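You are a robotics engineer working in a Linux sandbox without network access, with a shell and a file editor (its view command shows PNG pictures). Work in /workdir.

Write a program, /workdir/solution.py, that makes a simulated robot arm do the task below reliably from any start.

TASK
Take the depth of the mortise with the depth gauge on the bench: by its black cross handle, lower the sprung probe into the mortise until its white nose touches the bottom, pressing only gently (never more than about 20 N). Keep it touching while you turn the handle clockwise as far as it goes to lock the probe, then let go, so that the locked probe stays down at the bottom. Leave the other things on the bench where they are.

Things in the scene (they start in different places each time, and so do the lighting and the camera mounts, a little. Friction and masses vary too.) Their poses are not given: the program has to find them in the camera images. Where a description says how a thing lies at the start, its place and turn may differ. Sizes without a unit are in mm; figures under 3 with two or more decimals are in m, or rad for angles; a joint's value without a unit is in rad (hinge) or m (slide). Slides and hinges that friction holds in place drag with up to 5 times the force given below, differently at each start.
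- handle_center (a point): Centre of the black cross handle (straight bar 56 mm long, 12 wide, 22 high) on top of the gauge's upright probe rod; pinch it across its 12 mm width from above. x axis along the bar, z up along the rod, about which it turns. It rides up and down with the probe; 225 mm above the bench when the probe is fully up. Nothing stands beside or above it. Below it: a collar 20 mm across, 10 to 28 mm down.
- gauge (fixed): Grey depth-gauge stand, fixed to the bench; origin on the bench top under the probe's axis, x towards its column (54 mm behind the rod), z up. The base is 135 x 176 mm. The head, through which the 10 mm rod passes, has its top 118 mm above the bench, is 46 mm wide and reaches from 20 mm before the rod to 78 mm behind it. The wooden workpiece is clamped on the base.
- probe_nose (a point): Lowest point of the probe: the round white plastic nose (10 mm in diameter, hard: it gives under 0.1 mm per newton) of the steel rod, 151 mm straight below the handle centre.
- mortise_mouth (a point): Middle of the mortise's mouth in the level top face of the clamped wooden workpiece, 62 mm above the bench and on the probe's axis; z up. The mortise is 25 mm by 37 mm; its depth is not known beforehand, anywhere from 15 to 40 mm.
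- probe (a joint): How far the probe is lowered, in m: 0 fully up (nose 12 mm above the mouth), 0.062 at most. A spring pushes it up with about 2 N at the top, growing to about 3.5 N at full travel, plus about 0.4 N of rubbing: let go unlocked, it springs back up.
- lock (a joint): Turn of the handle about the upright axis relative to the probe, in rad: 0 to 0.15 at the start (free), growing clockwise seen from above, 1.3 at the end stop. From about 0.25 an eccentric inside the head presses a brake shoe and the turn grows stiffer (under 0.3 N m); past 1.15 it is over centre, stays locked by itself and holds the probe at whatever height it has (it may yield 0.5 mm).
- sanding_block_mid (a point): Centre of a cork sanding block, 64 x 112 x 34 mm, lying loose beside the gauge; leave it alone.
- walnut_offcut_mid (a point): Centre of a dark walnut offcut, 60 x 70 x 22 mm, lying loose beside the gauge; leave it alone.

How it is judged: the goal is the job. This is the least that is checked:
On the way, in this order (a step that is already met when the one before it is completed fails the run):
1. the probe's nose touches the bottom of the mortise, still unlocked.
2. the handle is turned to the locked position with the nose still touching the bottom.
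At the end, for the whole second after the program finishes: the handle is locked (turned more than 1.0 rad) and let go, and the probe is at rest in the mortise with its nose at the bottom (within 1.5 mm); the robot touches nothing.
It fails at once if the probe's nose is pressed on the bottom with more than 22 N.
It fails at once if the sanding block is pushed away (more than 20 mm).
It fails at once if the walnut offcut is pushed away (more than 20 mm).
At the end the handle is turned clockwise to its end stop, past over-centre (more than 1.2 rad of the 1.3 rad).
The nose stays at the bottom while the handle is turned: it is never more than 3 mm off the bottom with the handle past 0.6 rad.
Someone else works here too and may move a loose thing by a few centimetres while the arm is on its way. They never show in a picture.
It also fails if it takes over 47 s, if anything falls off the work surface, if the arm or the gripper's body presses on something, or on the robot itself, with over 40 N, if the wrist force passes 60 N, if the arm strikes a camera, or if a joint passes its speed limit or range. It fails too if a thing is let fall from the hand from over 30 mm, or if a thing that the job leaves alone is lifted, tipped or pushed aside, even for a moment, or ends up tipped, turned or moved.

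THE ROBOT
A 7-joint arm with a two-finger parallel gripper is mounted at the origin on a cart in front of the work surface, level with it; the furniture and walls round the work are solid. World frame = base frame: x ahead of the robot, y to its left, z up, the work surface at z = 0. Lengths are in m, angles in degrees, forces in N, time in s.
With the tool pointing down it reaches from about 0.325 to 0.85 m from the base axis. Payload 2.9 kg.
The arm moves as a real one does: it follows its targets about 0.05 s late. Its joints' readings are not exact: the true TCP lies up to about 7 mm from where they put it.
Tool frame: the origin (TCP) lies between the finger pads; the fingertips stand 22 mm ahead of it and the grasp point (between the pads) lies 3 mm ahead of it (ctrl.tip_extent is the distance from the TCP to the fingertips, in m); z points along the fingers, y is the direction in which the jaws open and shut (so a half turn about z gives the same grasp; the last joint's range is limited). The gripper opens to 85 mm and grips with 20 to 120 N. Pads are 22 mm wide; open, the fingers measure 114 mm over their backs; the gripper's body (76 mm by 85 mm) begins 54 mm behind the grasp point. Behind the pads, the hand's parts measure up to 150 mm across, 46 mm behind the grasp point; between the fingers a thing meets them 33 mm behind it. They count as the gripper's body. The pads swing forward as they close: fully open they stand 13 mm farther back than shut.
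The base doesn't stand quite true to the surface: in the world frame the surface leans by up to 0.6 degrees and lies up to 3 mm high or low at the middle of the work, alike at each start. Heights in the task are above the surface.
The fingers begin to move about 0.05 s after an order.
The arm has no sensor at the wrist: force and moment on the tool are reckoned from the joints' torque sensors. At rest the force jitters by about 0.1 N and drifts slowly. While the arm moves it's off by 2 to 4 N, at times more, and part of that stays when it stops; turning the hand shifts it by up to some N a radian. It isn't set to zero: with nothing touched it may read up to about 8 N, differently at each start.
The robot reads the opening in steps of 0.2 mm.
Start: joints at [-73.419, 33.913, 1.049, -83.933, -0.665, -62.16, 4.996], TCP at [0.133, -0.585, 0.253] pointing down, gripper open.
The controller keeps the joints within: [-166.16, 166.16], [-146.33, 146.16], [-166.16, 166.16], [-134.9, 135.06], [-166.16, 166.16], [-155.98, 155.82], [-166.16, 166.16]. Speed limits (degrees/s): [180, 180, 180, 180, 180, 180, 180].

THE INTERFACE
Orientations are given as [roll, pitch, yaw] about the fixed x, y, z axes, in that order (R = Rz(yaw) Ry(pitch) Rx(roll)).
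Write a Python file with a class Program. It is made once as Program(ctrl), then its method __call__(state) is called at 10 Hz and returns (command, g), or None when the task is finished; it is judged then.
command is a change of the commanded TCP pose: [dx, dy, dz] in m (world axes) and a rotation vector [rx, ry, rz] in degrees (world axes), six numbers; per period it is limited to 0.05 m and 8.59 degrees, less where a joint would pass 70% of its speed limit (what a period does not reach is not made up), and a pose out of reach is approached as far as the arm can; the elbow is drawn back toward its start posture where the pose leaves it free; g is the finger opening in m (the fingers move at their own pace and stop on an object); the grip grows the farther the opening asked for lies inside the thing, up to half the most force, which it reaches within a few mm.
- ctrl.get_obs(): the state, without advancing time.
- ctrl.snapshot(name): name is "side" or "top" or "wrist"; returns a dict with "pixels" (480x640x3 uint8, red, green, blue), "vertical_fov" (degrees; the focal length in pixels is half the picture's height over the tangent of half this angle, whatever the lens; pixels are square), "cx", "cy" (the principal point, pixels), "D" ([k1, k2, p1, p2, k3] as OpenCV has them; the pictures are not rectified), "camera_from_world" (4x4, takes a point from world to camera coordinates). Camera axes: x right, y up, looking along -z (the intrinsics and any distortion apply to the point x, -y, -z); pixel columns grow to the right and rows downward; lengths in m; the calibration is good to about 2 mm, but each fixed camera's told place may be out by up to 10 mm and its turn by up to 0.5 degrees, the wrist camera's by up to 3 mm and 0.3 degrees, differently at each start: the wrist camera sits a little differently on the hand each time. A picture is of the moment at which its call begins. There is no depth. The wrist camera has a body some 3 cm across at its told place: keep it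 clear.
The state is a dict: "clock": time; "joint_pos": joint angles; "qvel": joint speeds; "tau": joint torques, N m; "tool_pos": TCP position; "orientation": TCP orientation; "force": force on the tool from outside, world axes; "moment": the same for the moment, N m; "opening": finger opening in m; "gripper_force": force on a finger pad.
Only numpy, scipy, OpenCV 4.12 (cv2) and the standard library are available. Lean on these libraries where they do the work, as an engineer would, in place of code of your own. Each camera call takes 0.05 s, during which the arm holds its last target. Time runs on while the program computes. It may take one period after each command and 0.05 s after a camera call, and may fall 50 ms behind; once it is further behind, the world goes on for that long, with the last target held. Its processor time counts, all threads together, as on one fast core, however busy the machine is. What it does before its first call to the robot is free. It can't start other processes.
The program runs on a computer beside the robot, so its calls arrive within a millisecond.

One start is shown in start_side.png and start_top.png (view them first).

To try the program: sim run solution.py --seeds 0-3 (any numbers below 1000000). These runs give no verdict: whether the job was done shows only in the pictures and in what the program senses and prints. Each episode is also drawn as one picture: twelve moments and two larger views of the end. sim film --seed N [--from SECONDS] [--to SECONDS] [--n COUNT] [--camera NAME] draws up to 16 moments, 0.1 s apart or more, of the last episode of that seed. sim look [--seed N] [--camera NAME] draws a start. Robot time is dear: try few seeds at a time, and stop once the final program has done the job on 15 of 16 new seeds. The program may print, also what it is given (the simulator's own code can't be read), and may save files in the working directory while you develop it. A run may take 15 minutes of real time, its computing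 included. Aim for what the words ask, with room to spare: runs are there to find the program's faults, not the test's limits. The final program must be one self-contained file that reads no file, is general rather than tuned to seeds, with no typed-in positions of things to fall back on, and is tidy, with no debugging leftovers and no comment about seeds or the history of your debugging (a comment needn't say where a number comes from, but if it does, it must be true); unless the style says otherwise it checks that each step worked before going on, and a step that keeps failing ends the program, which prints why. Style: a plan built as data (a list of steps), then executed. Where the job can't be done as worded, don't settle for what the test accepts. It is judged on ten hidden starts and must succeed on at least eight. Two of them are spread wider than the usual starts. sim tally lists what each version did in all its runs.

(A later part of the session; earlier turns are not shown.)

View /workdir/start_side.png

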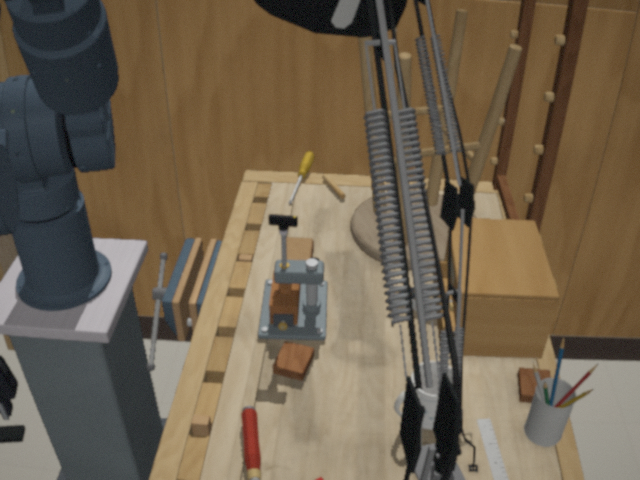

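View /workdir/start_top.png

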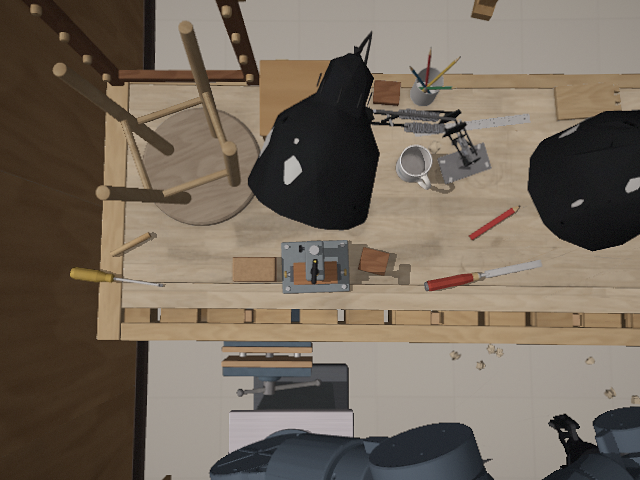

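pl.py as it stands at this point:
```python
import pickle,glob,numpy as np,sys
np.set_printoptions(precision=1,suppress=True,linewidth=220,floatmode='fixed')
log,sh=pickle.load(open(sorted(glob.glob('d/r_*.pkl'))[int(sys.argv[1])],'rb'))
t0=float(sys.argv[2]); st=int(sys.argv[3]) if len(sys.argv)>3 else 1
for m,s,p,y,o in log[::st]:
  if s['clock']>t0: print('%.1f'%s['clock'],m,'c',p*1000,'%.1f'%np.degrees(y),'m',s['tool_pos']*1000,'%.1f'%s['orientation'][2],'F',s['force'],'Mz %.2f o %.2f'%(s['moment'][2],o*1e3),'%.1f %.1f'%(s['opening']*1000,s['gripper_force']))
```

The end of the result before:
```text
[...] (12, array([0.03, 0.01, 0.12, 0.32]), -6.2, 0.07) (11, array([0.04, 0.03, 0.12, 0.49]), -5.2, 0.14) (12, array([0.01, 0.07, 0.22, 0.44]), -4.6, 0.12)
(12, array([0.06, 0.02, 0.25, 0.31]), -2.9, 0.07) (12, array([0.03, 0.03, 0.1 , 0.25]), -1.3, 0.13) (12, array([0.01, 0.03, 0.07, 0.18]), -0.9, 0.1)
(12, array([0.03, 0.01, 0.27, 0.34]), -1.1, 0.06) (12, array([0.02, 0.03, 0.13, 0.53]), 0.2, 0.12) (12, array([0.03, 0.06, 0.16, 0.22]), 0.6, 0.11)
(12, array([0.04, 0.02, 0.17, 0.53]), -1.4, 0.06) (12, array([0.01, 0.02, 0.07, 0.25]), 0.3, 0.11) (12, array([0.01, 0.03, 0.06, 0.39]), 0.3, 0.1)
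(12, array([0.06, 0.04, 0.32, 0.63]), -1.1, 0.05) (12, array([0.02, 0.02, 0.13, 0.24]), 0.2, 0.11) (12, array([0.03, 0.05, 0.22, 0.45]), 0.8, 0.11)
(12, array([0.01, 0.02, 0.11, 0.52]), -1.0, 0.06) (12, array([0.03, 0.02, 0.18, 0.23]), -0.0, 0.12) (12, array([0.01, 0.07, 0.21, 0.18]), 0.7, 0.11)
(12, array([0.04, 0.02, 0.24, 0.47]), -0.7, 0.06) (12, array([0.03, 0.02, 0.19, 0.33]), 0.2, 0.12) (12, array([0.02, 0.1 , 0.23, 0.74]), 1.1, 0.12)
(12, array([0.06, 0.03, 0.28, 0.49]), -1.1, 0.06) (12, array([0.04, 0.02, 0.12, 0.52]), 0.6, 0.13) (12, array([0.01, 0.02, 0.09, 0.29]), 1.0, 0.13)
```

```bash
cd /workdir; sed -n '1,85p;185,460p' solution.py; awk 'length>120' solution.py; sim run solution.py --seeds 100-107 | grep -v drawn
```

```text
"""Lower the depth gauge's probe to the bottom of the mortise and lock it there.

The side camera finds the handle roughly; a fit of its outline in several wrist
pictures gives its pose in the arm's own frame. The bottom is found by force.

Friction in the arm's joints stores position error and releases it as force
faster than a 10 Hz loop can answer. The handle is therefore turned in a light
pinch that works as a slip clutch: the hand keeps sinking a little, which holds
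the nose on the bottom, and the pads slide before the force can grow large.
"""
import itertools
from collections import namedtuple

import cv2
import numpy as np
from scipy.optimize import least_squares
from scipy.signal import argrelmax
from scipy.spatial.transform import Rotation as Rot

# Units are m, rad, N and s. A handle pose is [x, y, z, yaw] of the bar's centre.

# The gauge
BAR = np.array([0.056, 0.012, 0.022])
BAR_ROUNDING = 0.004
HANDLE_HEIGHT = 0.225
COLLAR_RADIUS, COLLAR_SPAN = 0.010, (-0.010, -0.028)
ROD_RADIUS, ROD_SPAN = 0.005, (-0.040, -0.090)
NOSE_ABOVE_MOUTH = 0.012
DEPTH_RANGE = (0.015, 0.040)
TURN_RANGE = (1.15, 1.30)       # from the handle's start to its end stop

# The robot
PERIOD = 0.1
REACH = (0.325, 0.85)
OPEN, AJAR = 0.085, 0.040
UP = np.array([0.0, 0.0, 1.0])

# The work
# Lamps hang over the bench, so the arm's wrist stays near the base or as low as the handle allows.
VIA_RADIUS = 0.44
LEAN, LEAN_HOVER, LEAN_BACK = 0.2, 0.05, 0.03   # first look: hand leaning, TCP above and short of the handle
HOVER = 0.033                   # TCP of the upright hand above the raised handle's centre
DARK_WEIGHT = 0.4               # share of a wrist-picture match that asks for a dark inside
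BUMP_FORCE = 20.0               # a change of force that stops a free move
TIP_DEPTH = 0.0015              # fingertips below the handle's centre, leaving room to slide
CARRY_PINCH, CLUTCH_PINCH = 7.5, 7.0   # pad force: at least this for lowering, at most this for turning
QUICK_SPEED, CREEP_SPEED = 0.02, 0.0035
TOUCH_FORCE = 3.5               # rise over the spring's force that means the bottom
PRESS_FORCE = 6.0               # nose force wanted while turning
MAX_SLIDE = 0.0035              # of the pads down the bar
PRESS_GAIN, SIDE_GAIN = 3e-5, 2e-5   # give per period, in m per N
SIDE_SLACK = 2.5                # side force too small to tell from the reading's error
TURN_SPEED = 0.2
STOP_PINCH = 14.0               # rise of the pad force when the end stop twists the bar between the pads

Step = namedtuple("Step", "name action tries")


class StepFailed(Exception):
    pass


def require(condition, reason):
    if not condition:
        raise StepFailed(reason)


def pointing_down(yaw):
    return Rot.from_euler("xyz", [np.pi, 0, yaw])


def heading(yaw):
    return np.array([np.cos(yaw), np.sin(yaw), 0.0])


def recent_level(readings):
    """The level of a signal over the last second or so, leaving out a rise that has just begun."""
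    return np.median(readings[-14:-3] or readings)


def place(points, pose):
    return Rot.from_euler("z", pose[3]).apply(points) + pose[:3]


def rounded_bar():

    def edges(self, pose, shift, reach):
        """Outline points, their normals, and the best black-to-lighter edge within reach pixels of each."""
        points, normals = self.outline(pose, shift)
        pixels = self.project(place(points, pose), shift)
        steps = np.arange(-reach, reach + 0.1, 0.25)

        def sample(image, offsets):
            lines = pixels[:, None] + offsets[:, None] * normals[:, None]
            return cv2.remap(image, lines.astype(np.float32), None, cv2.INTER_CUBIC)

        rise = np.einsum("ijk,ik->ij", sample(self.gradient, steps), normals)
        peaks = np.zeros(rise.shape, bool)
        peaks[argrelmax(rise, axis=1, order=4)] = True
        # Weighting by the darkness just inside an edge keeps the fit off the borders of shadows.
        merit = (peaks * (rise > 3) * np.sqrt(np.abs(rise)) * sample(self.darkness, steps - 2.5) ** 4
                 * np.exp(-0.5 * (steps / reach) ** 2))
        seen = merit.max(axis=1) > 0
        return points[seen], normals[seen], (pixels + steps[merit.argmax(axis=1), None] * normals)[seen]


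def fit_handle(shots, pose):
    """The handle's pose from its edges in wrist pictures, starting from a rough pose.

    Fitted with it: the camera's mounting error (x[4:7]) and the edges' bias in pixels (x[7]).
    """
    def misses(x, view, points, normals, pixels):
        return np.sum((view.project(place(points, x[:4]), x[4:7]) - pixels) * normals, axis=1) + x[7]

    def residuals(x):
        priors = x[4:] / [0.002, 0.002, 0.002, 1.0]
        return np.concatenate([misses(x, v, *e) for v, e in zip(views, edges)] + [priors])

    views = [View(shot) for shot in shots]
    yaws = pose[3] + np.arange(-0.1, 0.11, 0.05)
    # Until the mounting error is known the pictures disagree, so each starts from its own best match.
    guesses = [View(shot, 0.5).search(pose[:3], 0.012, yaws, dark_weight=DARK_WEIGHT)[1] for shot in shots]
    x = np.append(np.mean(guesses, axis=0), np.zeros(4))
    for reach in (10, 8, 5, 3):
        edges = [v.edges(guess, x[4:7], reach) for v, guess in zip(views, guesses)]
        require(all(len(e[0]) > 10 for e in edges), "the handle's edges are not in the wrist picture")
        x = least_squares(residuals, x, loss="soft_l1", f_scale=0.5, max_nfev=20,
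                          x_scale=[1e-3] * 3 + [0.02] + [1e-3] * 3 + [1]).x
        guesses = [x[:4]] * len(views)
    support = min(np.sum(np.abs(misses(x, v, *e)) < 1.5) / len(v.outline(x[:4])[0]) for v, e in zip(views, edges))
    require(support > 0.6, f"only {support:.0%} of the handle's outline fits a wrist picture")
    return x[:4]


class Program:
    def __init__(self, ctrl):
        self.ctrl = ctrl
        self.state = ctrl.get_obs()
        # The commanded pose and opening.
        self.position = self.tcp.copy()
        self.attitude = Rot.from_euler("xyz", self.state["orientation"], degrees=True)
        self.opening = OPEN
        # What the steps find out.
        self.offsets = []           # commanded less measured position, whenever the hand is still
        self.free_forces = []       # (yaw, force read with nothing touched)
        self.handle = None          # pose with the probe up
        self.pinch_z = None         # TCP height when the handle was pinched
        self.lowering_forces = []   # upward force read on the way down
        self.bottom_z = None        # TCP height when the nose met the bottom
        self.spring_force = None    # upward force read just before that

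        self.commands = self.execute([
            Step("find the handle", self.find_handle, 3),
            Step("swing towards the gauge", self.leave_start, 1),
            Step("sight the handle", self.sight_handle, 2),
            Step("measure the handle", self.measure_handle, 2),
            Step("straddle the handle", self.straddle_handle, 2),
            Step("pinch the handle", self.pinch_handle, 2),
            Step("lower the probe to the bottom", self.lower_probe, 3),
            Step("ease the pinch", self.ease_pinch, 1),
            Step("turn the handle to its end stop", self.turn_handle, 1),
            Step("let go", self.let_go, 2),
            Step("check the locked probe", self.check_probe, 2),
        ])

    def __call__(self, state):
        self.state = state
        command = next(self.commands, None)
        return None if command is None else (command, self.opening)

    def execute(self, plan):
        """Run the steps in order. Each yields commands and raises StepFailed if its check fails."""
        for step in plan:
            for attempt in range(1, step.tries + 1):
                try:
                    yield from step.action()
                    break
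                except StepFailed as reason:
                    print(f"{step.name}, try {attempt} of {step.tries}: {reason}")
            else:
                print(f"Giving up: could not {step.name}.")
                self.opening = OPEN
                yield from self.wait(0.6)
                return

    # Senses

    @property
    def tcp(self):
        return np.asarray(self.state["tool_pos"], float)

    @property
    def yaw(self):
        return np.radians(self.state["orientation"][2])

    @property
    def force(self):
        return np.asarray(self.state["force"], float)

    @property
    def pinch(self):
        return self.state["gripper_force"]

    @property
    def press(self):
        """Force of the nose on the bottom."""
        return self.force[2] - self.spring_force

    # Motions

    def nudge(self, shift=(0, 0, 0), turn=(0, 0, 0)):
        self.position = self.position + shift
        self.attitude = Rot.from_rotvec(turn) * self.attitude
        return np.concatenate([shift, np.degrees(turn)])

    def wait(self, seconds):
        for _ in range(round(seconds / PERIOD)):
            yield self.nudge()

    def settle(self, seconds):
        """Rest with nothing touched, noting the position offset and the force reading's zero."""
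        yield from self.wait(0.1)
        for _ in range(round(seconds / PERIOD) - 1):
            yield self.nudge()
            self.offsets.append(self.position - self.tcp)
            self.free_forces.append((self.yaw, self.force))

    def side_give(self):
        """The level shift that yields to the side force from the rod."""
        yaws, forces = map(np.array, zip(*self.free_forces))
        slope, zero = np.polyfit(yaws, forces, 1)
        side = (self.force - zero - slope * self.yaw) * [1, 1, 0]
        size = np.linalg.norm(side)
        return SIDE_GAIN * side * np.clip(size - SIDE_SLACK, 0, 15) / max(size, SIDE_SLACK)

    def press_give(self):
        """The upright shift that holds the nose force; it never lifts the nose or slides the pads far."""
        rise = np.clip(PRESS_GAIN * (self.press - PRESS_FORCE), -0.0001, 0.0004)
        above = self.tcp[2] - self.bottom_z
        if above > 0:
            rise = min(rise, -0.2 * above)
        elif above < -MAX_SLIDE:
            rise = max(rise, 0.0)
        return rise * UP

    def move(self, position, attitude, seconds):
        """A smooth free move of the commanded pose, which backs off and fails if it meets anything."""
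        shift = position - self.position
        turn = (attitude * self.attitude.inv()).as_rotvec()
        free = self.force
        for part in np.diff(1 - np.cos(np.linspace(0, np.pi, round(seconds / PERIOD) + 1))) / 2:
            yield self.nudge(part * shift, part * turn)
            if np.linalg.norm(self.force - free) > BUMP_FORCE:
                yield self.nudge(-2 * part * shift)
                raise StepFailed("the arm met something on its way")

    def look_from(self, position, attitude, seconds):
        yield from self.move(position, attitude, seconds)
        yield from self.settle(0.4)
        return self.ctrl.snapshot("wrist")

    def trim_opening(self, step, limit, done):
        """Change the opening step by step, no farther than limit, until done()."""
        while not done() and (limit - self.opening) / step > 0:
            self.opening += step
            yield self.nudge(self.side_give())

    # Steps

    def find_handle(self):
        yield self.nudge()
        view = View(self.ctrl.snapshot("side"))
        tiles = [np.array([x, y, HANDLE_HEIGHT]) for x in np.arange(0.4, REACH[1], 0.15)
                 for y in np.arange(-0.45, 0.5, 0.15) if np.hypot(x, y) < REACH[1]]
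        matches = [view.search(t, 0.08, np.radians(np.arange(-80, 90, 20)), with_rod=True) for t in tiles]
        matches = [m for m in matches if m[0] > 0.55 and REACH[0] < np.hypot(*m[1][:2]) < REACH[1]]
        require(matches, "nothing in the side picture looks like the handle on its rod")
        self.handle = max(matches, key=lambda m: m[0])[1]

    def leave_start(self):
        bearing = (np.arctan2(self.tcp[1], self.tcp[0]) + np.arctan2(self.handle[1], self.handle[0])) / 2
        via = VIA_RADIUS * heading(bearing) + (HANDLE_HEIGHT + LEAN_HOVER) * UP
        yield from self.move(via, pointing_down(bearing), 1.6)

    def sight_handle(self):
        outward = heading(np.arctan2(self.handle[1], self.handle[0]))
        leaning = Rot.from_rotvec(LEAN * np.cross(outward, UP)) * pointing_down(self.handle[3])
        shot = yield from self.look_from(self.handle[:3] + LEAN_HOVER * UP - LEAN_BACK * outward, leaning, 1.7)
        score, pose = View(shot, 0.5).search(self.handle[:3], 0.045, np.radians(np.arange(-90, 90, 6)),
                                             dark_weight=DARK_WEIGHT)
        require(score > 0.5, "the handle is not in the wrist picture")
        pose = fit_handle([shot], pose)
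        require(abs(pose[2] - HANDLE_HEIGHT) < 0.02, f"the bar found stands {pose[2]:.3f} m high")
        self.handle = pose

    def measure_handle(self):
        """Pictures at two turns of the hand tell the camera's mounting error from the handle's place."""
        self.free_forces.clear()
        shots = []
        for yaw in (self.handle[3] - TURN_RANGE[0], self.handle[3]):
            shots.append((yield from self.look_from(self.handle[:3] + HOVER * UP, pointing_down(yaw), 1.4)))
        self.handle = fit_handle(shots, self.handle)

    def straddle_handle(self):
        self.opening = AJAR
        goal = self.handle[:3] + (self.ctrl.tip_extent - TIP_DEPTH) * UP
        yield from self.move(goal + np.median(self.offsets, axis=0), pointing_down(self.handle[3]), 0.9)
        yield from self.settle(0.5)
        miss = np.linalg.norm(goal - self.tcp)
        require(miss < 0.004, f"the hand is {miss * 1000:.1f} mm off the handle")

    def pinch_handle(self):
        self.opening = BAR[1] + 0.003
        yield from self.wait(0.3)
        self.opening = BAR[1] - 0.0004
        yield from self.wait(0.3)
        yield from self.trim_opening(-0.0001, BAR[1] - 0.0015, lambda: self.pinch > CARRY_PINCH)
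        require(self.pinch > CARRY_PINCH, "the pads do not feel the bar")
        self.pinch_z = self.tcp[2]

    def lower_probe(self):
        """Go quickly while the bottom cannot be near, then creep until the force steps up."""
        near = self.pinch_z - (NOSE_ABOVE_MOUTH + DEPTH_RANGE[0] - 0.006)
        lowest = self.pinch_z - (NOSE_ABOVE_MOUTH + DEPTH_RANGE[1] + 0.004)
        deadline, speed = self.state["clock"] + 16, 0.0
        while True:
            self.lowering_forces.append(self.force[2])
            self.spring_force = recent_level(self.lowering_forces)
            if self.tcp[2] < near and self.press > TOUCH_FORCE:
                break
            require(self.force[2] - self.lowering_forces[0] < BUMP_FORCE, "the probe does not slide")
            require(self.tcp[2] > lowest and self.state["clock"] < deadline, "no bottom was felt")
            speed = min(speed + 0.004, QUICK_SPEED, CREEP_SPEED + 2 * max(self.tcp[2] - near, 0))
            yield self.nudge(self.side_give() - speed * PERIOD * UP)
        self.bottom_z = self.tcp[2]
        yield from self.wait(0.3)
        require(self.press > 0.7 * TOUCH_FORCE, "the force that seemed to be the bottom did not last")

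    def ease_pinch(self):
        yield from self.trim_opening(0.00005, BAR[1] + 0.0004, lambda: self.pinch < CLUTCH_PINCH)
        yield from self.wait(0.2)
        require(self.pinch > CLUTCH_PINCH / 3, "the pads have lost the bar")
        require(self.press > -1.0, "the probe has slipped up from the bottom")

    def turn_handle(self):
        """Turn at a steady rate until the end stop twists the bar between the pads."""
        start, pinches = self.yaw, []
        for _ in range(round((TURN_RANGE[1] + 0.2) / TURN_SPEED / PERIOD)):
            yield self.nudge(self.side_give() + self.press_give(), -TURN_SPEED * PERIOD * UP)
            pinches.append(self.pinch)
            if self.pinch - recent_level(pinches) > STOP_PINCH and start - self.yaw > TURN_RANGE[0]:
                return
        raise StepFailed("no end stop was felt")

    def let_go(self):
        """Open at once: the arm settles after the turn and would lean on the locked probe."""
        self.opening = OPEN
        yield from self.wait(0.5)
        require(self.state["opening"] > AJAR, "the fingers have not opened")
        yield from self.move(self.handle[:3] + HOVER * UP, self.attitude, 1.2)

seed 100: ran (32.06 s, 0.56 s of it while the program computed)
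  peaks (forces smoothed over 0.04 s; joint_speed as a share of its limit): {'wrist_N': 14.34, 'joint_speed': 0.37}
  printed:
    Locked at a depth of 36.9 mm; the handle is turned by 1.16 rad and stands +0.6 mm from its height at the touch.
seed 101: ran (27.48 s, 0.68 s of it while the program computed)
  peaks (forces smoothed over 0.04 s; joint_speed as a share of its limit): {'wrist_N': 12.21, 'joint_speed': 0.37}
  printed:
    Locked at a depth of 18.4 mm; the handle is turned by 1.22 rad and stands +0.5 mm from its height at the touch.
seed 102: ran (27.14 s, 0.64 s of it while the program computed)
  peaks (forces smoothed over 0.04 s; joint_speed as a share of its limit): {'wrist_N': 15.65, 'joint_speed': 0.37}
  printed:
    Locked at a depth of 17.9 mm; the handle is turned by 1.16 rad and stands +0.3 mm from its height at the touch.
seed 103: ran (31.56 s, 0.66 s of it while the program computed)
  peaks (forces smoothed over 0.04 s; joint_speed as a share of its limit): {'wrist_N': 14.49, 'joint_speed': 0.38}
  printed:
    Locked at a depth of 33.0 mm; the handle is turned by 1.27 rad and stands +0.7 mm from its height at the touch.
seed 104: ran (27.84 s, 0.64 s of it while the program computed)
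  peaks (forces smoothed over 0.04 s; joint_speed as a share of its limit): {'wrist_N': 14.31, 'joint_speed': 0.37}
  printed:
    Locked at a depth of 19.5 mm; the handle is turned by 1.16 rad and stands +1.2 mm from its height at the touch.
seed 105: ran (27.44 s, 0.74 s of it while the program computed)
  peaks (forces smoothed over 0.04 s; joint_speed as a share of its limit): {'wrist_N': 14.18, 'joint_speed': 0.4}
  printed:
    Locked at a depth of 18.1 mm; the handle is turned by 1.19 rad and stands -0.2 mm from its height at the touch.
seed 106: ran (31.35 s, 0.55 s of it while the program computed)
  peaks (forces smoothed over 0.04 s; joint_speed as a share of its limit): {'wrist_N': 12.93, 'joint_speed': 0.38}
  printed:
    Locked at a depth of 32.0 mm; the handle is turned by 1.29 rad and stands +0.0 mm from its height at the touch.
seed 107: ran (30.53 s, 0.63 s of it while the program computed)
  peaks (forces smoothed over 0.04 s; joint_speed as a share of its limit): {'wrist_N': 13.31, 'joint_speed': 0.37}
  printed:
    Locked at a depth of 29.7 mm; the handle is turned by 1.26 rad and stands +0.6 mm from its height at the touch.
8 run
```

```bash
cd /workdir; cat > wrap2.py <<'E'

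_P=Program; _ff=fit_handle; _fits=[]
def fit_handle(v,p):
    r=_ff(v,p); _fits.append(r); return r
def side_fit(shot,pose):
    v=View(shot); p=v.search(pose[:3],.03,[pose[3]],with_rod=True)[1]; d=np.r_[p[:2]-pose[:2],0,0]
    x=np.zeros(3)
    for reach in (3,2,2):
        P=lambda x:pose+d+[x[0],0,x[1],0]
        pts,n,px=v.edges(P(x),0.,reach)
        x=least_squares(lambda x:np.sum((v.project(place(pts,P(x)))-px)*n,1)+x[2],x,loss='soft_l1',f_scale=.3,x_scale=[1e-3,1e-3,1]).x
    return v,P(x)
class Program(_P):
    def find_handle(s):
        s.s0=[s.ctrl.snapshot('side') for i in range(3)]
        yield from _P.find_handle(s)
    def check_probe(s):
        yield from _P.check_probe(s)
        yield from s.move(s.position+[-.1,0.05,0],s.attitude,1.)
        yield from s.wait(.3)
        for a in s.s0:
            v,p0=side_fit(a,s.handle); v,p1=side_fit(s.ctrl.snapshot('side'),_fits[-1])
            z=least_squares(lambda z:(v.project(np.r_[p0[:2],z])-v.project(p1[:3]))[0],[p1[2]],x_scale=1e-3).x[0]
            print('side travel %.2f  arm travel %.2f'%((p0[2]-z)*1e3,(s.pinch_z-s.bottom_z)*1e3))
E
cat solution.py wrap2.py > dev2.py; sim run dev2.py --seeds 104-104 | grep -v drawn;  sim run dev2.py --seeds 10 | grep -v drawn
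```

```bash
cd /workdir; ls -t pics | head -3; ls pics | grep _103
```

```text
seed 104: ran (29.55 s, 0.75 s of it while the program computed)
  peaks (forces smoothed over 0.04 s; joint_speed as a share of its limit): {'wrist_N': 14.65, 'joint_speed': 0.37}
  printed:
    Locked at a depth of 19.5 mm; the handle is turned by 1.16 rad and stands +1.3 mm from its height at the touch.
    side travel 32.81  arm travel 31.55
    side travel 32.73  arm travel 31.55
    side travel 32.72  arm travel 31.55
1 run
seed 10: ran (30.52 s, 0.72 s of it while the program computed)
  peaks (forces smoothed over 0.04 s; joint_speed as a share of its limit): {'wrist_N': 14.9, 'joint_speed': 0.37}
  printed:
    Locked at a depth of 23.0 mm; the handle is turned by 1.26 rad and stands +1.0 mm from its height at the touch.
    side travel 36.10  arm travel 35.00
    side travel 36.32  arm travel 35.00
    side travel 36.21  arm travel 35.00
1 run
```

```text
film_44_10.png
film_43_104.png
film_42_107.png
film_42_103.png
```

```bash
cd /workdir; sim run solution.py --seeds 108-115; sim tally | tail -12
```

View /workdir/pics/film_42_103.png

```text
seed 108: ran (31.18 s, 0.58 s of it while the program computed)
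  peaks (forces smoothed over 0.04 s; joint_speed as a share of its limit): {'wrist_N': 13.78, 'joint_speed': 0.37}
  printed:
    Locked at a depth of 32.7 mm; the handle is turned by 1.22 rad and stands +1.3 mm from its height at the touch.
seed 109: ran (32.14 s, 0.74 s of it while the program computed)
  peaks (forces smoothed over 0.04 s; joint_speed as a share of its limit): {'wrist_N': 14.85, 'joint_speed': 0.37}
  printed:
    Locked at a depth of 36.4 mm; the handle is turned by 1.22 rad and stands +0.3 mm from its height at the touch.
seed 110: ran (32.77 s, 0.77 s of it while the program computed)
  peaks (forces smoothed over 0.04 s; joint_speed as a share of its limit): {'wrist_N': 12.77, 'joint_speed': 0.41}
  printed:
    Locked at a depth of 38.4 mm; the handle is turned by 1.18 rad and stands +1.7 mm from its height at the touch.
seed 111: ran (27.75 s, 0.75 s of it while the program computed)
  peaks (forces smoothed over 0.04 s; joint_speed as a share of its limit): {'wrist_N': 14.46, 'joint_speed': 0.37}
  printed:
    Locked at a depth of 20.3 mm; the handle is turned by 1.17 rad and stands +0.8 mm from its height at the touch.
seed 112: ran (28.99 s, 0.69 s of it while the program computed)
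  peaks (forces smoothed over 0.04 s; joint_speed as a share of its limit): {'wrist_N': 14.57, 'joint_speed': 0.37}
  printed:
    Locked at a depth of 26.3 mm; the handle is turned by 1.15 rad and stands -0.3 mm from its height at the touch.
seed 113: ran (29.71 s, 0.71 s of it while the program computed)
  peaks (forces smoothed over 0.04 s; joint_speed as a share of its limit): {'wrist_N': 13.63, 'joint_speed': 0.38}
  printed:
    Locked at a depth of 27.7 mm; the handle is turned by 1.17 rad and stands +0.2 mm from its height at the touch.
seed 114: ran (30.47 s, 0.68 s of it while the program computed)
  peaks (forces smoothed over 0.04 s; joint_speed as a share of its limit): {'wrist_N': 13.46, 'joint_speed': 0.37}
  printed:
    Locked at a depth of 29.3 mm; the handle is turned by 1.23 rad and stands +0.7 mm from its height at the touch.
seed 115: ran (29.24 s, 0.74 s of it while the program computed)
  peaks (forces smoothed over 0.04 s; joint_speed as a share of its limit): {'wrist_N': 15.06, 'joint_speed': 0.41}
  printed:
    Locked at a depth of 24.5 mm; the handle is turned by 1.27 rad and stands +0.4 mm from its height at the touch.
seed 108 drawn, picture: /workdir/pics/film_52_108.png
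seed 109 drawn, picture: /workdir/pics/film_52_109.png
seed 110 drawn, picture: /workdir/pics/film_52_110.png
seed 111 drawn, picture: /workdir/pics/film_52_111.png
seed 112 drawn, picture: /workdir/pics/film_52_112.png
seed 113 drawn, picture: /workdir/pics/film_52_113.png
seed 114 drawn, picture: /workdir/pics/film_52_114.png
seed 115 drawn, picture: /workdir/pics/film_52_115.png
8 run
version 3, p1.py: 1 runs, on seeds 5; peak wrist force 1 N, highest fall 0 mm, largest shift of a thing to be left alone 0 mm
version 4, dev.py: 1 runs, on seeds 5; peak wrist force 39 N, highest fall 0 mm, largest shift of a thing to be left alone 0 mm
version 5, dev.py: 1 runs, on seeds 5; peak wrist force 44 N, highest fall 0 mm, largest shift of a thing to be left alone 1 mm
version 6, dev.py: 1 runs, on seeds 5; peak wrist force 31 N, highest fall 0 mm, largest shift of a thing to be left alone 1 mm
version 7, dev.py: 1 runs, on seeds 5; peak wrist force 22 N, highest fall 0 mm, largest shift of a thing to be left alone 1 mm
version 8, dev.py: 1 runs, on seeds 5; peak wrist force 13 N, highest fall 0 mm, largest shift of a thing to be left alone 1 mm
version 9, dev.py: 5 runs, on seeds 0-4; peak wrist force 16 N, highest fall 0 mm, largest shift of a thing to be left alone 1 mm
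version 10, p2.py: 1 runs, on seeds 2; peak wrist force 1 N, highest fall 0 mm, largest shift of a thing to be left alone 0 mm
version 11, dev.py: 4 runs, on seeds 2,9-11; peak wrist force 14 N, highest fall 0 mm, largest shift of a thing to be left alone 1 mm
version 12, dev.py: 6 runs, on seeds 6-11; peak wrist force 17 N, highest fall 0 mm, largest shift of a thing to be left alone 1 mm
version 13, solution.py as it stands: 16 runs, on seeds 100-115; peak wrist force 16 N, highest fall 0 mm, largest shift of a thing to be left alone 1 mm
version 14, dev2.py: 2 runs, on seeds 10,104; peak wrist force 15 N, highest fall 0 mm, largest shift of a thing to be left alone 1 mm
```

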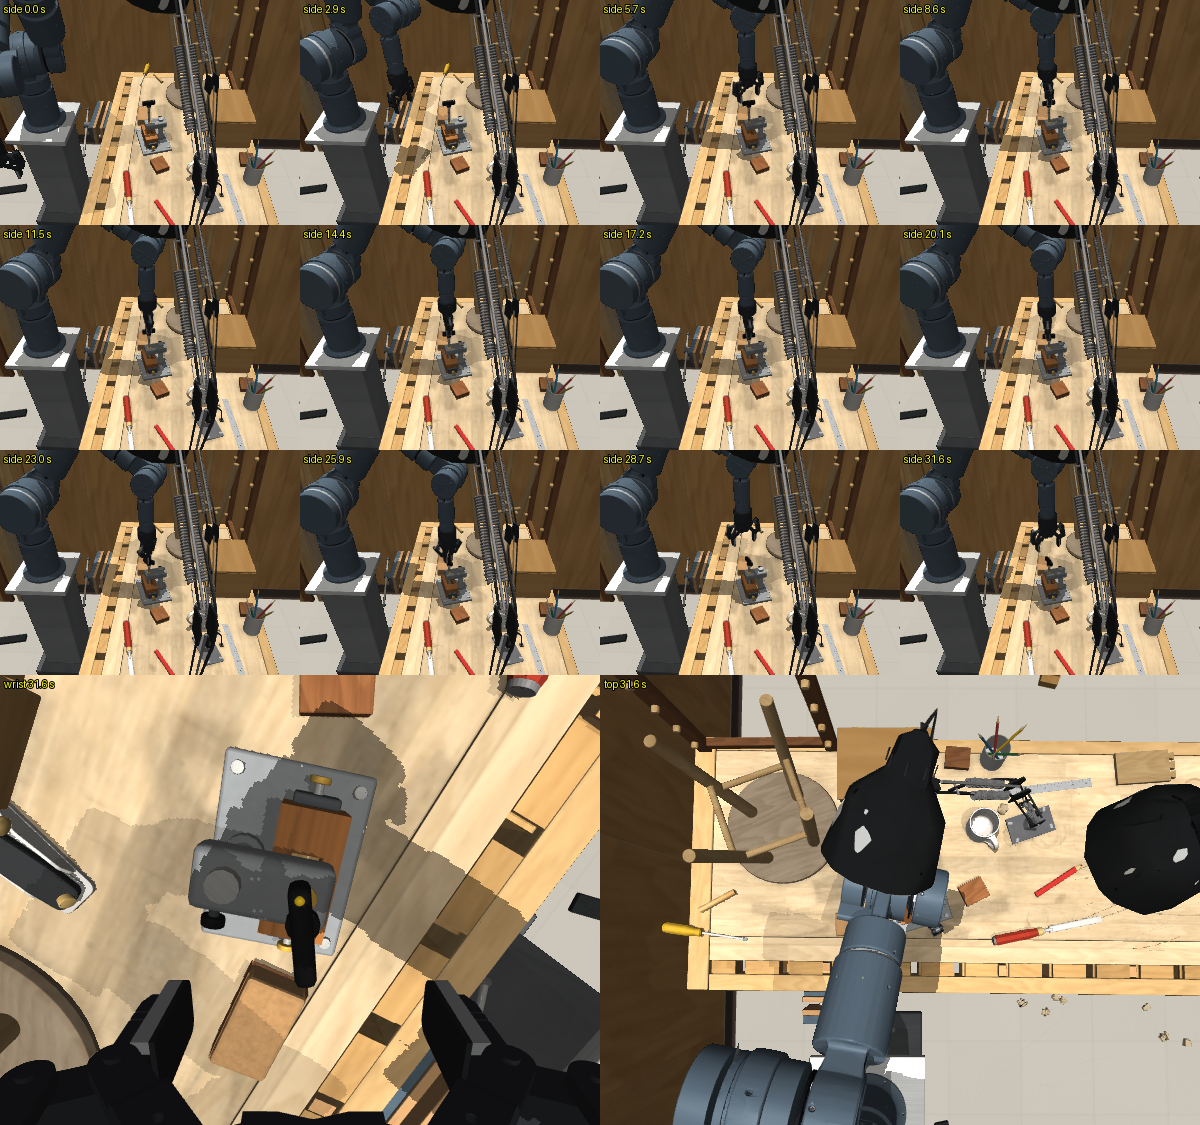

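```bash
cd /workdir; (cat solution.py; sed 's/_P\b/_Q/g; s/_ff\b/_gg/g; s/_fits/_fs/g' wrap2.py; cat wrap.py) > dev3.py; sim run dev3.py --seeds 110 | grep -v drawn; python3 pl.py -1 8 | awk '$2=="pinch_" || $2=="ease_p" || ($2=="turn_h" && NR%4==0) || ($2=="lower_" && NR%12==0)'
cat > an4.py <<'E'
import pickle,glob
from solution import *
np.set_printoptions(precision=2,suppress=True,linewidth=200)
log,sh=pickle.load(open(sorted(glob.glob('d/r_*.pkl'))[-1],'rb')); W=[d for n,o,d in sh if n=='wrist']
P=[x[1] for x in log if x[0]=='pinch_'][-1]; h0=np.r_[P['tool_pos']-[0,0,.0205],np.radians(P['orientation'][2])]
B=[x[1] for x in log if x[0]=='ease_p'][0]; e0=np.r_[h0[:2],B['tool_pos'][2]-.0205,h0[3]-1.2]
print('arm',(h0[2]-e0[2])*1e3)
for i in (0,1,2): print('up',i,fit_handle([W[i]],h0)*1e3)
for i in (3,4): print('down',i,fit_handle([W[i]],e0)*1e3)
E
python3 an4.py
```

```text
seed 110: ran (35.3 s, 1.7 s of it while the program computed)
  peaks (forces smoothed over 0.04 s; joint_speed as a share of its limit): {'wrist_N': 12.73, 'joint_speed': 0.41}
  printed:
    Locked at a depth of 38.4 mm; the handle is turned by 1.18 rad and stands +1.7 mm from its height at the touch.
    side travel 52.07  arm travel 50.39
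    side travel 51.93  arm travel 50.39
    side travel 51.79  arm travel 50.39
    handle [ 0.5543 -0.0787  0.2179 -0.1246] lower max 6.3 turn press min/med/max 3.6 6.7 10.4 pinch med 7.4 max 23.1 sink 1.6 hand turn 1.203
    lock start 0.123 end 1.301 pinch before stop 9.0 ease press 4.6
1 run
9.8 pinch_ c [554.1 -74.8 235.6] -7.1 m [554.2 -78.1 238.1] -7.2 F [-1.0  5.3  0.3] Mz 0.15 o 15.00 40.0 0.0
9.9 pinch_ c [554.1 -74.8 235.6] -7.1 m [554.2 -78.1 238.0] -7.2 F [-1.1  5.2  0.0] Mz 0.13 o 15.00 34.1 0.0
10.0 pinch_ c [554.1 -74.8 235.6] -7.1 m [554.3 -78.1 238.0] -7.2 F [-1.0  5.4 -0.1] Mz 0.15 o 15.00 19.2 0.0
10.1 pinch_ c [554.1 -74.8 235.6] -7.1 m [554.4 -78.1 238.0] -7.2 F [-1.2  5.4 -0.0] Mz 0.12 o 11.60 14.9 0.0
10.2 pinch_ c [554.1 -74.8 235.6] -7.1 m [554.3 -78.6 238.1] -7.2 F [-1.1  2.0  0.0] Mz 0.11 o 11.60 11.8 5.0
10.3 pinch_ c [554.1 -74.8 235.6] -7.1 m [554.3 -78.6 238.1] -7.2 F [-1.4  3.0  0.1] Mz 0.13 o 11.60 11.8 8.4
10.5 lower_ c [554.1 -74.8 234.4] -7.1 m [554.4 -78.6 238.1] -7.2 F [-2.1  2.5  2.1] Mz 0.14 o 11.60 11.8 8.6
11.7 lower_ c [553.5 -75.2 214.5] -7.1 m [554.5 -78.6 219.5] -7.2 F [-6.6  2.0  3.2] Mz 0.22 o 11.60 11.8 8.8
12.9 lower_ c [552.7 -75.5 209.8] -7.1 m [554.4 -78.6 214.2] -7.2 F [-5.5  2.8  3.3] Mz 0.18 o 11.60 11.8 8.8
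14.1 lower_ c [552.9 -75.6 205.6] -7.1 m [553.8 -78.7 208.8] -7.2 F [5.1 3.9 2.8] Mz 0.18 o 11.60 11.8 8.8
15.3 lower_ c [553.4 -75.7 201.4] -7.1 m [553.8 -78.7 204.5] -7.2 F [4.0 6.1 3.8] Mz 0.18 o 11.60 11.8 8.8
16.5 lower_ c [554.2 -75.5 197.2] -7.1 m [553.8 -78.7 200.1] -7.2 F [4.2 6.4 3.8] Mz 0.27 o 11.60 11.8 8.8
17.7 lower_ c [554.5 -75.4 193.0] -7.1 m [553.9 -78.7 195.9] -7.2 F [1.7 5.6 3.8] Mz 0.26 o 11.60 11.8 8.9
18.9 lower_ c [554.5 -75.4 188.8] -7.1 m [554.0 -78.7 191.6] -7.2 F [-0.4  5.9  3.3] Mz 0.25 o 11.60 11.8 8.9
20.1 lower_ c [554.4 -75.4 184.9] -7.1 m [554.1 -78.7 187.7] -7.2 F [-3.6  6.6  8.0] Mz 0.16 o 11.60 11.8 9.4
20.4 ease_p c [554.4 -75.3 184.9] -7.1 m [554.1 -78.7 187.6] -7.2 F [-3.8  7.0  8.6] Mz 0.18 o 11.65 11.8 9.5
20.5 ease_p c [554.4 -75.3 184.9] -7.1 m [554.1 -78.7 187.6] -7.2 F [-3.6  7.0  8.4] Mz 0.18 o 11.70 11.8 9.5
20.6 ease_p c [554.4 -75.3 184.9] -7.1 m [554.1 -78.7 187.6] -7.2 F [-3.5  6.9  8.2] Mz 0.18 o 11.75 11.8 9.5
20.7 ease_p c [554.4 -75.3 184.9] -7.1 m [554.1 -78.7 187.7] -7.2 F [-3.4  6.8  8.1] Mz 0.18 o 11.80 11.8 9.1
20.8 ease_p c [554.4 -75.3 184.9] -7.1 m [554.1 -78.7 187.7] -7.2 F [-3.3  6.8  7.8] Mz 0.18 o 11.85 11.8 7.5
20.9 ease_p c [554.4 -75.3 184.9] -7.1 m [554.1 -78.7 187.7] -7.2 F [-3.3  6.6  7.6] Mz 0.16 o 11.85 11.8 5.8
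21.0 ease_p c [554.4 -75.3 184.9] -7.1 m [554.1 -78.7 187.7] -7.2 F [-3.2  6.5  7.4] Mz 0.16 o 11.85 11.8 5.8
21.3 turn_h c [554.3 -75.3 184.9] -10.6 m [553.8 -78.7 187.5] -8.7 F [ 1.0  6.2 10.6] Mz 0.14 o 11.85 11.8 6.3
21.7 turn_h c [554.7 -75.3 185.0] -15.2 m [552.2 -78.4 185.9] -13.2 F [5.1 5.3 9.5] Mz 0.05 o 11.85 11.8 6.6
22.1 turn_h c [554.8 -75.2 185.2] -19.7 m [552.4 -78.4 185.9] -17.8 F [ 2.0  6.3 10.3] Mz 0.10 o 11.85 11.8 6.8
22.5 turn_h c [554.8 -75.2 185.6] -24.3 m [552.4 -78.3 185.8] -22.4 F [ 0.0  6.1 12.4] Mz 0.18 o 11.85 11.8 7.2
22.9 turn_h c [554.8 -75.1 186.1] -28.9 m [552.3 -78.2 185.8] -27.0 F [-2.8  6.4 12.9] Mz 0.14 o 11.85 11.8 7.7
23.3 turn_h c [554.6 -75.0 186.4] -33.5 m [552.3 -78.2 185.9] -31.6 F [-4.6  6.5 11.9] Mz 0.14 o 11.85 11.8 7.7
23.7 turn_h c [554.5 -74.9 186.6] -38.1 m [552.2 -78.1 185.9] -36.2 F [-3.8  5.4  8.9] Mz 0.07 o 11.85 11.8 7.4
24.1 turn_h c [554.4 -74.8 186.6] -42.7 m [552.1 -77.9 186.0] -40.7 F [-2.9  6.1  6.9] Mz 0.09 o 11.85 11.8 8.6
24.5 turn_h c [554.3 -74.7 186.7] -47.2 m [552.2 -77.8 186.0] -45.3 F [-4.9  5.2 11.2] Mz 0.15 o 11.85 11.8 9.0
24.9 turn_h c [554.2 -74.6 186.7] -51.8 m [552.1 -77.8 186.0] -49.9 F [-3.4  5.1  9.4] Mz 0.07 o 11.85 11.8 7.8
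25.3 turn_h c [554.1 -74.5 186.7] -56.4 m [552.2 -77.6 186.0] -54.5 F [-2.6  4.8  6.5] Mz 0.14 o 11.85 11.8 8.6
25.7 turn_h c [554.0 -74.4 186.6] -61.0 m [552.2 -77.7 186.0] -59.1 F [-4.3  4.2  8.7] Mz -0.02 o 11.85 11.8 7.4
26.1 turn_h c [553.9 -74.3 186.6] -65.6 m [552.3 -77.6 186.0] -63.7 F [-4.6  3.3  8.1] Mz -0.17 o 11.85 11.8 7.2
26.5 turn_h c [553.9 -74.2 186.5] -70.2 m [552.4 -77.6 186.0] -68.3 F [-3.3  2.9  8.7] Mz -0.05 o 11.85 11.8 7.2
26.9 turn_h c [553.8 -74.1 186.5] -74.8 m [552.5 -77.5 186.0] -72.9 F [-4.2  2.3  7.5] Mz -0.02 o 11.85 11.8 7.4
arm 50.44361230004313
up 0 [ 551.37  -78.8   216.51 -125.53]
up 1 [ 553.3   -76.57  219.57 -125.26]
up 2 [ 550.93  -78.58  217.65 -124.07]
down 3 [  553.45   -76.66   167.7  -1302.02]
down 4 [  553.16   -75.92   167.59 -1302.7 ]
```

```bash
cd /workdir; sim run dev2.py --seeds 112 | grep -v drawn; sed -n '/def check_probe/,$p' solution.py; rm -rf old.py __pycache__; sim tally | grep stands
```

```text
seed 112: ran (30.54 s, 0.64 s of it while the program computed)
  peaks (forces smoothed over 0.04 s; joint_speed as a share of its limit): {'wrist_N': 14.43, 'joint_speed': 0.37}
  printed:
    Locked at a depth of 26.3 mm; the handle is turned by 1.15 rad and stands -0.3 mm from its height at the touch.
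    side travel 39.19  arm travel 38.25
    side travel 39.22  arm travel 38.25
    side travel 39.25  arm travel 38.25
1 run
    def check_probe(self):
        travel = self.pinch_z - self.bottom_z
        expected = self.handle - [0, 0, travel, np.mean(TURN_RANGE)]
        above = self.handle[:3] + HOVER * UP
        shots = []
        for position in (above - 0.045 * heading(self.yaw), above):
            shots.append((yield from self.look_from(position, self.attitude, 0.8)))
        pose = fit_handle(shots, expected)
        risen, turned = pose[2] - expected[2], self.handle[3] - pose[3]
        require(abs(risen) < 0.003, f"the probe stands {risen * 1000:+.1f} mm from where it met the bottom")
        require(turned > TURN_RANGE[0] - 0.03, f"the handle is turned by only {turned:.2f} rad")
        print(f"Locked at a depth of {(travel - NOSE_ABOVE_MOUTH) * 1000:.1f} mm; the handle is turned by "
              f"{turned:.2f} rad and stands {risen * 1000:+.1f} mm from its height at the touch.")
version 13, solution.py as it stands: 16 runs, on seeds 100-115; peak wrist force 16 N, highest fall 0 mm, largest shift of a thing to be left alone 1 mm
```

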